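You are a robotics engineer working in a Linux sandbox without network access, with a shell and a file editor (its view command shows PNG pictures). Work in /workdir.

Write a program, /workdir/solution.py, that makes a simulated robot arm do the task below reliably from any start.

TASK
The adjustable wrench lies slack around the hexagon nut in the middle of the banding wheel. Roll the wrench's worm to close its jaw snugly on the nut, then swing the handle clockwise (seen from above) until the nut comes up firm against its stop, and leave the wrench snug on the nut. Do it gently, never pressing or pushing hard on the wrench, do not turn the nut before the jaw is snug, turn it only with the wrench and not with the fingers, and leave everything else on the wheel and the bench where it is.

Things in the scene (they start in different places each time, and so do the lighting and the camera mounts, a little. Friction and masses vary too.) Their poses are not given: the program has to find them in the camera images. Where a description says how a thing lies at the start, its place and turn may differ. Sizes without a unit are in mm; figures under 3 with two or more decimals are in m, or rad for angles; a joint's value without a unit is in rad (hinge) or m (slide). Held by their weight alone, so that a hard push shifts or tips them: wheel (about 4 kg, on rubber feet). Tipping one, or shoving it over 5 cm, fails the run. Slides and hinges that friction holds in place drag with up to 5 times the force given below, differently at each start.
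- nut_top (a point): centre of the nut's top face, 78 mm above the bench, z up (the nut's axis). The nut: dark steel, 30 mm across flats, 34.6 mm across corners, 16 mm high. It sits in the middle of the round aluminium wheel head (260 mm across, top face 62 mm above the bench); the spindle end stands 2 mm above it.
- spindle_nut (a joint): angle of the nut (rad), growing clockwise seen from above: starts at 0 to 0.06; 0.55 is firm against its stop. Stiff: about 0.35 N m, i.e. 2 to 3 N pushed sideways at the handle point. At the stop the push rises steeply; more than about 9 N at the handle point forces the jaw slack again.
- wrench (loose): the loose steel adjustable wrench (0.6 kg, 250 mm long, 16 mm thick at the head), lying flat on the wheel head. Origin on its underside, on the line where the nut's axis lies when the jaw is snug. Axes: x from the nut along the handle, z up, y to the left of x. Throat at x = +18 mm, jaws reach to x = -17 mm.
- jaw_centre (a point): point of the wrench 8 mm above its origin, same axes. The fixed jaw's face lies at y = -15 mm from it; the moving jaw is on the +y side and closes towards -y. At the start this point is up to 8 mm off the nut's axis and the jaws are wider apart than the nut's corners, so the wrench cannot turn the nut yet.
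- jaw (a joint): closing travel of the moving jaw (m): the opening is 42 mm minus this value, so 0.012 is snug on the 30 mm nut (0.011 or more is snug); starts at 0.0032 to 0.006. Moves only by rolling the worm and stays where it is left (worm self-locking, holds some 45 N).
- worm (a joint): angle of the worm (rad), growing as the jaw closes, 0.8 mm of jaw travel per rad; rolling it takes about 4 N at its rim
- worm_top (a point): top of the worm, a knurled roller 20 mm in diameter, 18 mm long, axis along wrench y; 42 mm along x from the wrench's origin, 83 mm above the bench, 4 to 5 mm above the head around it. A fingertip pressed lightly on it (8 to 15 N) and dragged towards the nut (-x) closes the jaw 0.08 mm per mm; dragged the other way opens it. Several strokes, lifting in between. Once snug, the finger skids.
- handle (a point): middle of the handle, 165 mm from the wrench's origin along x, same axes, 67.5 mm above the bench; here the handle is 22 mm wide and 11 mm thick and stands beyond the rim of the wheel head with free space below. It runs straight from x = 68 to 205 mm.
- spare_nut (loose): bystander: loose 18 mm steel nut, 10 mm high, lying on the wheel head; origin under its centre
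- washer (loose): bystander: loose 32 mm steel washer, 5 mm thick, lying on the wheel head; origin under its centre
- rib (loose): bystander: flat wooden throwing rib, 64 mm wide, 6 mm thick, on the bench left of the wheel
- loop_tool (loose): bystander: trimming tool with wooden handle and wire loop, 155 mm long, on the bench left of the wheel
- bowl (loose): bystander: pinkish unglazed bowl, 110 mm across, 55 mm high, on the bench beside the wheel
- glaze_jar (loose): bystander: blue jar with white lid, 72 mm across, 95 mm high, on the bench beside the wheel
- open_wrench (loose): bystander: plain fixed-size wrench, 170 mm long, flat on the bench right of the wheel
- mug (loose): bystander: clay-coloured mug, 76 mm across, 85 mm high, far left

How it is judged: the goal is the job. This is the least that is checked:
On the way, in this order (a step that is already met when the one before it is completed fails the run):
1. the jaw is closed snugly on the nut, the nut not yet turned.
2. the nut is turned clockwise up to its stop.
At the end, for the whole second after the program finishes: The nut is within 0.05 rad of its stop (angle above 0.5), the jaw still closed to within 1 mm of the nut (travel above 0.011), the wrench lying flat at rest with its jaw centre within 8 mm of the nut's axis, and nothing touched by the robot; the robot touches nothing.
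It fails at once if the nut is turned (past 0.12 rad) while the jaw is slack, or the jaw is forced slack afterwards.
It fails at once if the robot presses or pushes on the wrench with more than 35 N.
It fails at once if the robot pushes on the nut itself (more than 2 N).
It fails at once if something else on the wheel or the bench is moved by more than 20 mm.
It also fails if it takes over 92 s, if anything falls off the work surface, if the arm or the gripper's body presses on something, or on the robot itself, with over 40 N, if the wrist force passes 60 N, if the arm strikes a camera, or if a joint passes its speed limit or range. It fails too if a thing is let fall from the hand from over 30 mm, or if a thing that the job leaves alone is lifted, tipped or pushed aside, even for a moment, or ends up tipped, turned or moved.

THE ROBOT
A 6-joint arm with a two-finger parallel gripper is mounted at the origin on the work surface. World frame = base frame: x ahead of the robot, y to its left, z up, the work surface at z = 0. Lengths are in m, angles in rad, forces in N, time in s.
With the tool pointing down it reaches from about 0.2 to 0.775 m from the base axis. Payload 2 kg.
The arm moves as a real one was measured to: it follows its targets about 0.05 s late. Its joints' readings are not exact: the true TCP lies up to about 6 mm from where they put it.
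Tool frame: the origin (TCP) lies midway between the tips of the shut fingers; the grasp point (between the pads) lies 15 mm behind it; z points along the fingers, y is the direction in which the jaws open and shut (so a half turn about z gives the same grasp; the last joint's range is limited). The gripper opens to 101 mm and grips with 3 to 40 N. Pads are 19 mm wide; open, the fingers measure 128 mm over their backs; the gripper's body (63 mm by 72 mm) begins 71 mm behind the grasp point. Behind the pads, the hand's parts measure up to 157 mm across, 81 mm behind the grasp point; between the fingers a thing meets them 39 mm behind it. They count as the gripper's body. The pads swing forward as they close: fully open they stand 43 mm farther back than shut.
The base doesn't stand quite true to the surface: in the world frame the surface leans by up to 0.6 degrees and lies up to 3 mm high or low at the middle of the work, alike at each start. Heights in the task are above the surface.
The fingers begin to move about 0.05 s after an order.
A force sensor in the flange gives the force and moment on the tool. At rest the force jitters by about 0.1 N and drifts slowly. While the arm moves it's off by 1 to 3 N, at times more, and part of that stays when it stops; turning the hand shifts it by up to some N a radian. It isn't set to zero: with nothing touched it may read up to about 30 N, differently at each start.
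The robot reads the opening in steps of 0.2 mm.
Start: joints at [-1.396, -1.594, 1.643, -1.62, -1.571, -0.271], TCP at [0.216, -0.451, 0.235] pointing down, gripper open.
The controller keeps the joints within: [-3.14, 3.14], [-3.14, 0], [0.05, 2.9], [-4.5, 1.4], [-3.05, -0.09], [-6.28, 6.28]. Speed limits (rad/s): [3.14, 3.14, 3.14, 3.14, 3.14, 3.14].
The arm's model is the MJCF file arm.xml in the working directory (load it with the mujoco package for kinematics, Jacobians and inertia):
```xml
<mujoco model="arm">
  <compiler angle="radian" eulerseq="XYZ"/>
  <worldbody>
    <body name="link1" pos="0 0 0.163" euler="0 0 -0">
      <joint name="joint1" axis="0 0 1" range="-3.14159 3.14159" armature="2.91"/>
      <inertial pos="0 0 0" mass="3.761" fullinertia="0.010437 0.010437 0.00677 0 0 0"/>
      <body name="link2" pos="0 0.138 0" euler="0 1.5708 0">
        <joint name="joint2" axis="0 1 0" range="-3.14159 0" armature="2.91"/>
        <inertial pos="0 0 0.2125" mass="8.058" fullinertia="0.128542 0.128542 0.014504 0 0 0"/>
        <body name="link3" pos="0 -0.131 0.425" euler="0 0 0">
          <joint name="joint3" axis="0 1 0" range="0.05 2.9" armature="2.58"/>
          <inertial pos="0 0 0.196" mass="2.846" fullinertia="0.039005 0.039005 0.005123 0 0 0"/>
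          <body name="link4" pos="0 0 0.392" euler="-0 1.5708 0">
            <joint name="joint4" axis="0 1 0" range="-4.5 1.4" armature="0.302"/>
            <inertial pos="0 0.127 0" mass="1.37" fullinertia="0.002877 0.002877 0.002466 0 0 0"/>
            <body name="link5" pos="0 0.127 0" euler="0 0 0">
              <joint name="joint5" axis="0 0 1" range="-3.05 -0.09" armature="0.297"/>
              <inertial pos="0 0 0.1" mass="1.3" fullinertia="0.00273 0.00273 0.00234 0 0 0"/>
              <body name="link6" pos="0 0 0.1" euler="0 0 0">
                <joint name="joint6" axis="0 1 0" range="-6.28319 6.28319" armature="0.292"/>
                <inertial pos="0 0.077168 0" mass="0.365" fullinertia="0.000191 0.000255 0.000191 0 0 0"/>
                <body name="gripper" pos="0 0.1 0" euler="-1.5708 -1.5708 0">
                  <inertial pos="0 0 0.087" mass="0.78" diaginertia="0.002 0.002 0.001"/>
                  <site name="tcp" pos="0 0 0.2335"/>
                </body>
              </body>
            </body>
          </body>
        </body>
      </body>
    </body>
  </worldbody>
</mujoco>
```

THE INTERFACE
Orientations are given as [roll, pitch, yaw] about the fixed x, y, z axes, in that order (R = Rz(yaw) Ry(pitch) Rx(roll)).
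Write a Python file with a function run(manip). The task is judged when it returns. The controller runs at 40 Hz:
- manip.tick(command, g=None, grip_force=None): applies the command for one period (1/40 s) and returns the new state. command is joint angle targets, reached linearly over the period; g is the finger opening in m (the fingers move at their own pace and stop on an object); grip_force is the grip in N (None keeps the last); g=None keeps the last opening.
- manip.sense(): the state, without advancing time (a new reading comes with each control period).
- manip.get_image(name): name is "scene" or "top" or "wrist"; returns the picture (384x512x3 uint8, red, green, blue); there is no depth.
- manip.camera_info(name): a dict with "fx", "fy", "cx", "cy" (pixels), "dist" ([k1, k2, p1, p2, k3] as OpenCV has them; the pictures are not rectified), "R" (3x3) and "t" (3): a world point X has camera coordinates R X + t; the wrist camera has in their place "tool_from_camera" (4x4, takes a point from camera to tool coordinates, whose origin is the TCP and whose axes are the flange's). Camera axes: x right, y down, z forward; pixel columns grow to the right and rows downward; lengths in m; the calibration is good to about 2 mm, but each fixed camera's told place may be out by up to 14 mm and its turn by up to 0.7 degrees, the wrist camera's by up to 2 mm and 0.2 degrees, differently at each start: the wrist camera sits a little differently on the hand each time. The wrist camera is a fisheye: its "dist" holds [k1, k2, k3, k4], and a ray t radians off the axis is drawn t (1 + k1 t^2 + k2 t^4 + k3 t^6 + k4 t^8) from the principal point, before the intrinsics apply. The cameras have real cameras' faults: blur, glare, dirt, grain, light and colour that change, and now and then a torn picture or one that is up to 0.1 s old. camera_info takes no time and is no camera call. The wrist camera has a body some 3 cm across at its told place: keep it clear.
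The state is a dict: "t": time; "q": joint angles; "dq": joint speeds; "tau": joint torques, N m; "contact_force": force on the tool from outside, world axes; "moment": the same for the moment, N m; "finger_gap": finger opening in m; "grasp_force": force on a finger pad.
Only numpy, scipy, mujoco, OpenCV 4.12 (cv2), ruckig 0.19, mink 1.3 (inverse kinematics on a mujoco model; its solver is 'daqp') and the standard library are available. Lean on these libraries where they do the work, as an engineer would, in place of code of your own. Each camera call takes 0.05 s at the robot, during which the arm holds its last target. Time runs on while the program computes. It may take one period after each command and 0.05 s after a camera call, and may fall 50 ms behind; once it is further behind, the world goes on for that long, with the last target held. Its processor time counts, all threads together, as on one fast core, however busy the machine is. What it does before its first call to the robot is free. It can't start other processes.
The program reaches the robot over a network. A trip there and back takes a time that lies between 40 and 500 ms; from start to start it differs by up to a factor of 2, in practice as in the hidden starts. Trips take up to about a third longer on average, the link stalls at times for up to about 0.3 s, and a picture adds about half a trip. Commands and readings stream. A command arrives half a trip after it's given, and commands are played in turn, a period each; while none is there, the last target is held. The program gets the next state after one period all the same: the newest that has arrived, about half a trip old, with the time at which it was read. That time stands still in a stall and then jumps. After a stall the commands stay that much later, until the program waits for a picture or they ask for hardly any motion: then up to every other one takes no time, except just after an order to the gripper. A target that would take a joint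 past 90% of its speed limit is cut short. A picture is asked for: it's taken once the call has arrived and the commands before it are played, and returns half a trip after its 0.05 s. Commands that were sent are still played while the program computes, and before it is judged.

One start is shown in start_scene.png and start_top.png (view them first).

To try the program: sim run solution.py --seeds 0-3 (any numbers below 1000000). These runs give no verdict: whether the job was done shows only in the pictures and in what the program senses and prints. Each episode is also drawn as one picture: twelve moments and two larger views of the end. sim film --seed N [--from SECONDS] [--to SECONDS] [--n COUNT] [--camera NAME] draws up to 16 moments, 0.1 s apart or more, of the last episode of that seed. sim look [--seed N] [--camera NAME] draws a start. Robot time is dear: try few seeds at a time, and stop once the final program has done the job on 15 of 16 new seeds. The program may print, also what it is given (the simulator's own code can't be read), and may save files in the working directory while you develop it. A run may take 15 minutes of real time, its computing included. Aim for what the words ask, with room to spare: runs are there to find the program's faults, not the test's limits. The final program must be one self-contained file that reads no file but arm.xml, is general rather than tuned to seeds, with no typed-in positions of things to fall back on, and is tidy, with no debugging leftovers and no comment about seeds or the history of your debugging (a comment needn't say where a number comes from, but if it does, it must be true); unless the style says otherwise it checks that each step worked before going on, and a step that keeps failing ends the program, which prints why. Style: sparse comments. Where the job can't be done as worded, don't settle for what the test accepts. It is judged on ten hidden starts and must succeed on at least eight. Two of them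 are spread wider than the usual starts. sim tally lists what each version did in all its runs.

View /workdir/start_scene.png

View /workdir/start_top.png

```bash
cd /workdir; ls -la; cat arm.xml | head -5; sim --help; sim run --help; sim look --help; sim film --help; nproc; python -V
```

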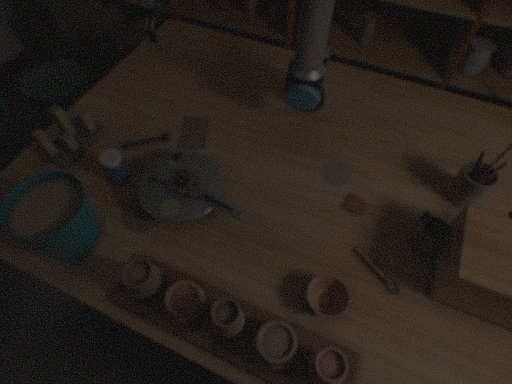

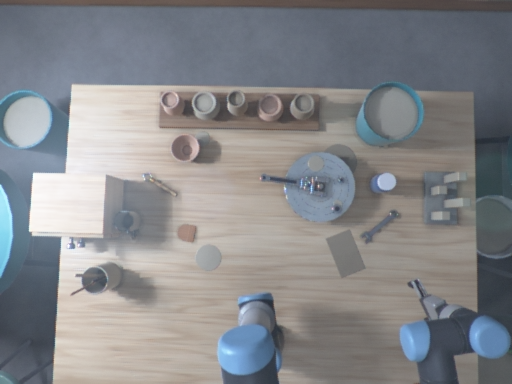

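```text
total 592
drwxr-xr-x  3 agent agent   4096 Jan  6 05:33 .
drwxr-xr-x 23 root  root    4096 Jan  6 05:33 ..
-rw-r--r--  1 agent agent   1909 Jan  1  1970 arm.xml
drwxr-xr-x  2 agent agent   4096 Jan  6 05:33 pics
-rw-r--r--  1 agent agent 362286 Jan  1  1970 start_scene.png
-rw-r--r--  1 agent agent 221988 Jan  1  1970 start_top.png
<mujoco model="arm">
  <compiler angle="radian" eulerseq="XYZ"/>
  <worldbody>
    <body name="link1" pos="0 0 0.163" euler="0 0 -0">
      <joint name="joint1" axis="0 0 1" range="-3.14159 3.14159" armature="2.91"/>
usage: sim [-h] {run,look,film,tally} ...

positional arguments:
  {run,look,film,tally}

options:
  -h, --help            show this help message and exit
usage: sim run [-h] [--seeds SEEDS] [--film] program

positional arguments:
  program

options:
  -h, --help     show this help message and exit
  --seeds SEEDS
  --film
usage: sim look [-h] [--seed SEED] [--camera CAMERA]

options:
  -h, --help       show this help message and exit
  --seed SEED
  --camera CAMERA
usage: sim film [-h] [--seed SEED] [--from START] [--to STOP] [--n N]
                [--camera CAMERA]

options:
  -h, --help       show this help message and exit
  --seed SEED
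  --from START
  --to STOP
  --n N
  --camera CAMERA
4
Python 3.13.15
```

```bash
cd /workdir; for s in 1 2 3 4 5 6; do sim look --seed $s --camera top; done; sim look --seed 1 --camera wrist; sim look --seed 1 --camera scene; ls pics; sim tally
```

```text
picture: /workdir/pics/look_1.png
picture: /workdir/pics/look_2.png
picture: /workdir/pics/look_3.png
picture: /workdir/pics/look_4.png
picture: /workdir/pics/look_5.png
picture: /workdir/pics/look_6.png
picture: /workdir/pics/look_7.png
picture: /workdir/pics/look_8.png
look_1.png
look_2.png
look_3.png
look_4.png
look_5.png
look_6.png
look_7.png
look_8.png
no runs yet
```

```bash
cd /workdir; python -c "
import cv2,numpy as np
I=[cv2.imread(f'pics/look_{i}.png') for i in range(1,9)]
print([i.shape for i in I])
I=[cv2.resize(i,(512,384)) for i in I]
cv2.imwrite('m.png',np.vstack([np.hstack(I[0:3]),np.hstack(I[3:6]),np.hstack(I[6:8]+[I[0]*0])]))"
```

View /workdir/m.png

```text
[(384, 512, 3), (384, 512, 3), (384, 512, 3), (384, 512, 3), (384, 512, 3), (384, 512, 3), (384, 512, 3), (384, 512, 3)]
```

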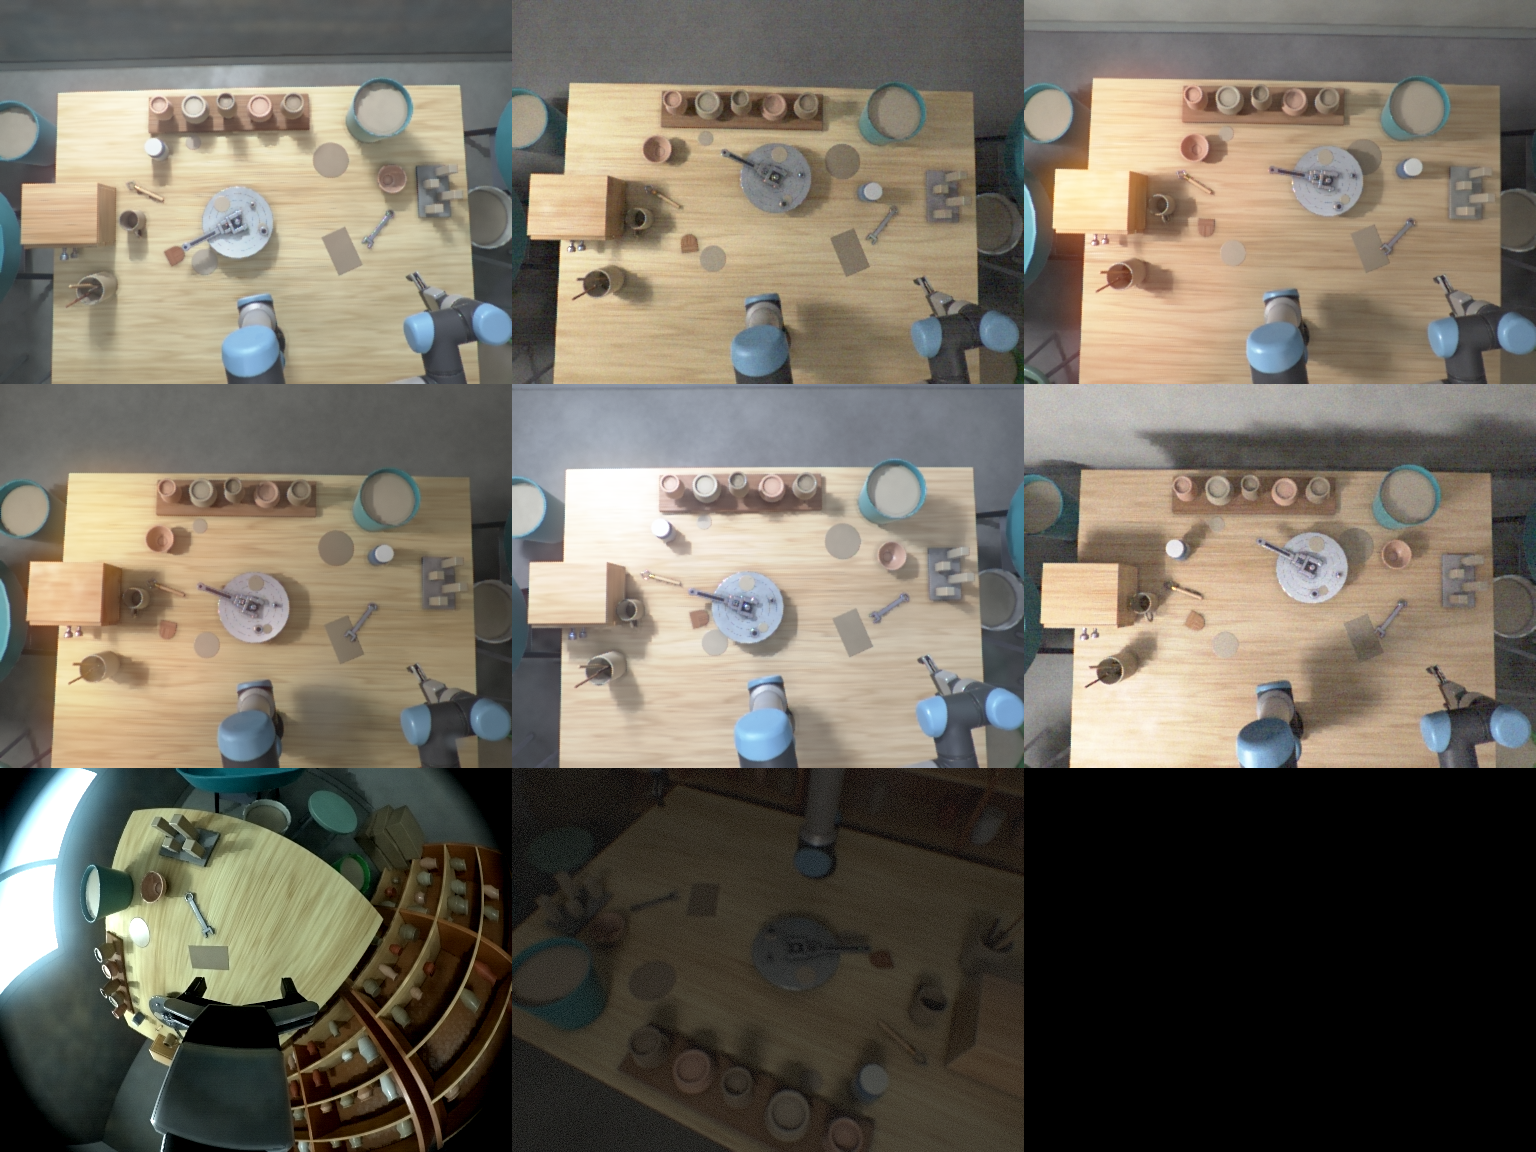

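```bash
cd /workdir; mkdir -p d; cat > probe.py <<'E'
import numpy as np, pickle, time
def run(m):
    np.set_printoptions(precision=4,suppress=True)
    out={}
    print(m.sense())
    for n in ['top','scene','wrist']:
        print(n,m.camera_info(n))
        out[n]=(m.camera_info(n),m.get_image(n)); print(m.sense()['t'])
    q=np.array(m.sense()['q'])
    for i in range(50):
        s=m.tick(q,g=0.0)
        if i%3==0: print(i,s['t'],s['finger_gap'],s['contact_force'],s['grasp_force'])
    out['closed']=m.get_image('wrist'); out['q']=q
    pickle.dump(out,open('d/probe.pkl','wb'))
E
sim run probe.py --seeds 1
```

```text
seed 1: ran (3.04 s)
  peaks (forces smoothed over 0.04 s; joint_speed as a share of its limit): {'wrist_N': 0.17, 'joint_speed': 0.0}
  printed:
    {'t': 0.0, 'q': array([-1.3963, -1.5939,  1.6434, -1.6203, -1.5708, -0.2713]), 'dq': array([-0.0005,  0.0001, -0.0009,  0.0001,  0.0017,  0.0008]), 'tau': array([ -0.1573, -21.6927, -22.5199,  -2.4132,  -0.0017,   0.0082]), 'contact_force': array([ 0.9151, -6.2023, -2.7656]), 'moment': array([0.0276, 0.0113, 0.0041]), 'grasp_force': 0.0, 'finger_gap': 0.100817}
    top {'fx': 348.6, 'fy': 347.664, 'cx': 257.3, 'cy': 198.612, 'dist': array([-0.0518,  0.0537,  0.0002,  0.0013, -0.0175]), 'R': array([[-0.0198, -0.9998, -0.0083],
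           [-0.9966,  0.0204, -0.0799],
           [ 0.0801,  0.0067, -0.9968]]), 't': array([0.0448, 0.521 , 1.2809])}
    0.1
    scene {'fx': 343.84000000000003, 'fy': 343.68000000000006, 'cx': 256.3, 'cy': 191.82, 'dist': array([-0.028 ,  0.0185,  0.    ,  0.    ,  0.    ]), 'R': array([[-0.4127,  0.9109,  0.0053],
           [ 0.7572,  0.3462, -0.5539],
           [-0.5064, -0.2246, -0.8325]]), 't': array([ 0.1833, -0.3736,  1.2959])}
    0.2167
    wrist {'fx': 122.0, 'fy': 121.75999999999999, 'cx': 256.3, 'cy': 189.62, 'dist': array([ 0.1013, -0.0175,  0.    ,  0.    ]), 'tool_from_camera': array([[ 0.0001, -0.9097, -0.4152,  0.0948],
           [ 1.    ,  0.0001,  0.    ,  0.0167],
           [ 0.    , -0.4152,  0.9097, -0.1738],
           [ 0.    ,  0.    ,  0.    ,  1.    ]])}
    0.3417
    0 0.3667 0.100817 [ 1.1094 -6.25   -2.7936] 0.0
    3 0.4417 0.100817 [ 0.8623 -6.3238 -2.799 ] 0.0
    6 0.5167 0.096473 [ 0.725  -6.1314 -2.7848] 0.0
    9 0.5917 0.09013800000000001 [ 0.8503 -6.2717 -2.7204] 0.0
    12 0.6667 0.08181200000000001 [ 0.8212 -6.1468 -2.7095] 0.0
    15 0.7417 0.071857 [ 0.9797 -6.3577 -2.5934] 0.0
    18 0.8167 0.060092 [ 0.8732 -6.0887 -2.8   ] 0.0
    21 0.8917 0.047241000000000005 [ 1.0513 -6.3109 -2.9525] 0.0
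    24 0.9667 0.035476 [ 0.9039 -6.1192 -2.8587] 0.0
    27 1.0417 0.025883 [ 0.8762 -6.3816 -2.908 ] 0.0
    30 1.1167 0.016471 [ 1.0081 -6.203  -2.7662] 0.0
    33 1.1917 0.006878 [ 0.8009 -6.2781 -2.9314] 0.0
    36 1.2667 0.000181 [ 0.8782 -6.3214 -2.4659] 0.0
    39 1.3417 -0.0 [ 0.9429 -6.2311 -2.5875] 0.0
    42 1.4167 -0.0 [ 0.9647 -6.1385 -2.7941] 0.0
    45 1.4917 -0.0 [ 0.9417 -6.0467 -2.7107] 0.0
    48 1.5667 -0.0 [ 0.9267 -6.262  -2.8738] 0.0
seed 1 drawn, picture: /workdir/pics/film_1_1.png
1 run
```

```bash
cd /workdir; cat > t.py <<'E'
import mujoco,numpy as np,pickle,cv2
np.set_printoptions(precision=3,suppress=True)
m=mujoco.MjModel.from_xml_path('arm.xml');d=mujoco.MjData(m)
o=pickle.load(open('d/probe.pkl','rb'))
d.qpos[:]=o['q'];mujoco.mj_kinematics(m,d);print(d.site_xpos,d.site_xmat.reshape(3,3))
a=cv2.resize(o['closed'][:,:,::-1],None,fx=2,fy=2,interpolation=cv2.INTER_CUBIC)
b=cv2.resize(o['top'][1][150:300,150:320,::-1],None,fx=5.12,fy=5.12,interpolation=cv2.INTER_CUBIC)
cv2.imwrite('m.png',np.hstack([a,b]))
E
python t.py
```

View /workdir/m.png

```text
[[ 0.216 -0.451  0.235]] [[ 0.431 -0.902 -0.   ]
 [-0.902 -0.431  0.   ]
 [-0.     0.    -1.   ]]
```

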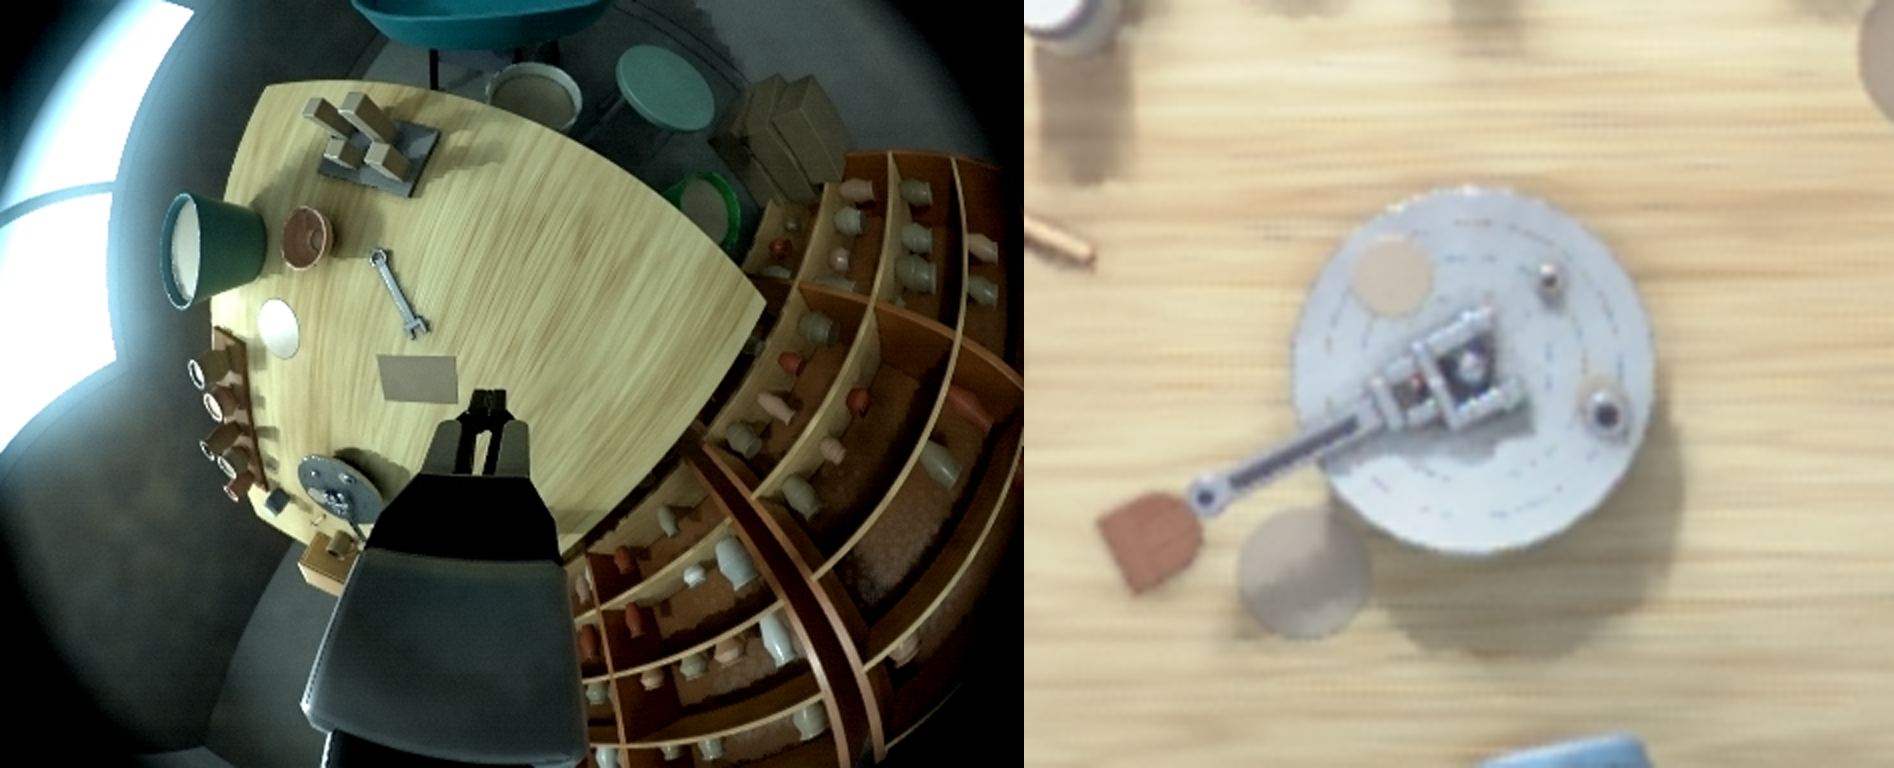

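```bash
cd /workdir; cat > base.py <<'E'
import cv2
import mujoco
import numpy as np
from ruckig import InputParameter, Ruckig, Trajectory
from scipy.spatial.transform import Rotation

DT = 1 / 40
WHEEL_R, WHEEL_Z = 0.130, 0.062
cv2.setNumThreads(1)


class Failure(Exception):
    pass


def unit(a):
    return np.array([np.cos(a), np.sin(a)])


def down(yaw):
    """Tool pointing down with its x axis along the given heading."""
    c, s = np.cos(yaw), np.sin(yaw)
    return np.array([[c, s, 0], [s, -c, 0], [0, 0, -1.0]])


class Kinematics:
    def __init__(self):
        self.model = mujoco.MjModel.from_xml_path("arm.xml")
        self.data = mujoco.MjData(self.model)

    def fk(self, q):
        self.data.qpos[:] = q
        mujoco.mj_kinematics(self.model, self.data)
        return self.data.site_xpos[0].copy(), self.data.site_xmat[0].reshape(3, 3).copy()

    def ik(self, p, R, q):
        q, J = np.array(q), np.zeros((6, 6))
        for _ in range(60):
            p0, R0 = self.fk(q)
            err = np.r_[p - p0, Rotation.from_matrix(R @ R0.T).as_rotvec()]
            if np.abs(err).max() < 1e-6:
                return q
            mujoco.mj_comPos(self.model, self.data)
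            mujoco.mj_jacSite(self.model, self.data, J[:3], J[3:], 0)
            step = np.linalg.solve(J, err)
            q += step * min(1, 0.3 / np.abs(step).max())
        raise Failure(f"{np.round(p, 3)} is out of reach")


class View:
    def __init__(self, image, info, tool=None):
        self.image, self.info, self.fisheye = image.astype(np.float32), info, tool is not None
        if self.fisheye:
            T = np.array(info["tool_from_camera"])
            self.R = (tool[1] @ T[:3, :3]).T
            self.t = -self.R @ (tool[0] + tool[1] @ T[:3, 3])
        else:
            self.R, self.t = np.array(info["R"]), np.array(info["t"])

    def project(self, X):
        c, k = X @ self.R.T + self.t, self.info["dist"]
        if self.fisheye:
            r = np.hypot(c[..., 0], c[..., 1]) + 1e-12
            a = np.arctan2(r, c[..., 2])
            a2 = a * a
            s = a * (1 + a2 * (k[0] + a2 * (k[1] + a2 * (k[2] + a2 * k[3])))) / r
            u, v = c[..., 0] * s, c[..., 1] * s
        else:
            x, y = c[..., 0] / c[..., 2], c[..., 1] / c[..., 2]
            r2 = x * x + y * y
            s = 1 + r2 * (k[0] + r2 * (k[1] + r2 * k[4]))
            u = x * s + 2 * k[2] * x * y + k[3] * (r2 + 2 * x * x)
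            v = y * s + 2 * k[3] * x * y + k[2] * (r2 + 2 * y * y)
        return u * self.info["fx"] + self.info["cx"], v * self.info["fy"] + self.info["cy"]

    def sample(self, X):
        u, v = self.project(X)
        return cv2.remap(self.image, u.astype(np.float32), v.astype(np.float32),
                         cv2.INTER_CUBIC, borderMode=cv2.BORDER_REPLICATE)

    def patch(self, origin, yaw, xs, ys, z):
        """The picture resampled on a level grid: rows follow xs, columns follow ys."""
        xy = origin + xs[:, None, None] * unit(yaw) + ys[None, :, None] * unit(yaw + np.pi / 2)
        return self.sample(np.dstack([xy, np.broadcast_to(z, xy.shape[:2])]))


def find_wheel(view):
    step = 0.004
    xs, ys = np.arange(0.08, 0.92, step), np.arange(-0.62, 0.55, step)
    im = np.log(np.maximum(view.patch(np.zeros(2), 0, xs, ys, WHEEL_Z), 0) + 10)
    blue = cv2.GaussianBlur(im[..., 2] - im[..., 0], (0, 0), 1.0)
    gx, gy = np.gradient(blue)
    norm = np.hypot(gx, gy)
    norm += 3 * np.median(norm)
    a = np.arange(-36, 37) * step
    r = np.hypot(a[:, None], a[None]) + 1e-9
    ring = np.exp(-0.5 * ((r - WHEEL_R) / step) ** 2)
    ring /= ring.sum()
    score = -(cv2.filter2D(gx / norm, -1, ring * a[:, None] / r, borderType=cv2.BORDER_CONSTANT)
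              + cv2.filter2D(gy / norm, -1, ring * a[None] / r, borderType=cv2.BORDER_CONSTANT))
    i, j = np.unravel_index(score.argmax(), score.shape)
    return np.array([xs[i], ys[j]]), score[i, j]


def find_handle(view, centre):
    angles, radii = np.radians(np.arange(360.0)), np.arange(0.08, 0.18, 0.004)
    e, n = unit(angles).T[:, None], unit(angles + np.pi / 2).T[:, None]

    def line(side):
        xy = centre + radii[None, :, None] * e + side * n
        return np.log(np.maximum(view.sample(np.dstack([xy, np.full(xy.shape[:2], 0.073)]))[..., 0], 0) + 10)

    score = (np.minimum(line(-0.016), line(0.016)) - line(0.0)).clip(-0.3, 0.5).mean(1)
    return angles[score.argmax()], score.max()
E
cat > t.py <<'E'
from base import *
import pickle
o=pickle.load(open('d/probe.pkl','rb'))
for f in [f'pics/look_{i}.png' for i in range(1,7)]+['start_top.png']:
    v=View(cv2.imread(f)[:,:,::-1],o['top'][0]); c,s=find_wheel(v); a,t=find_handle(v,c); print(c,s,np.degrees(a),t)
E
python t.py
```

```text
[0.436 0.108] 0.7497405 115.0 0.35547552
[0.596 0.008] 0.68578935 63.0 0.42771748
[ 0.584 -0.136] 0.7298233 79.0 0.4543701
[0.432 0.048] 0.7457454 67.0 0.42788827
[0.432 0.116] 0.77391833 73.0 0.44932503
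[ 0.572 -0.076] 0.6458594 59.99999999999999 0.37109607
[ 0.56  -0.192] 0.7546422 80.0 0.44983292
```

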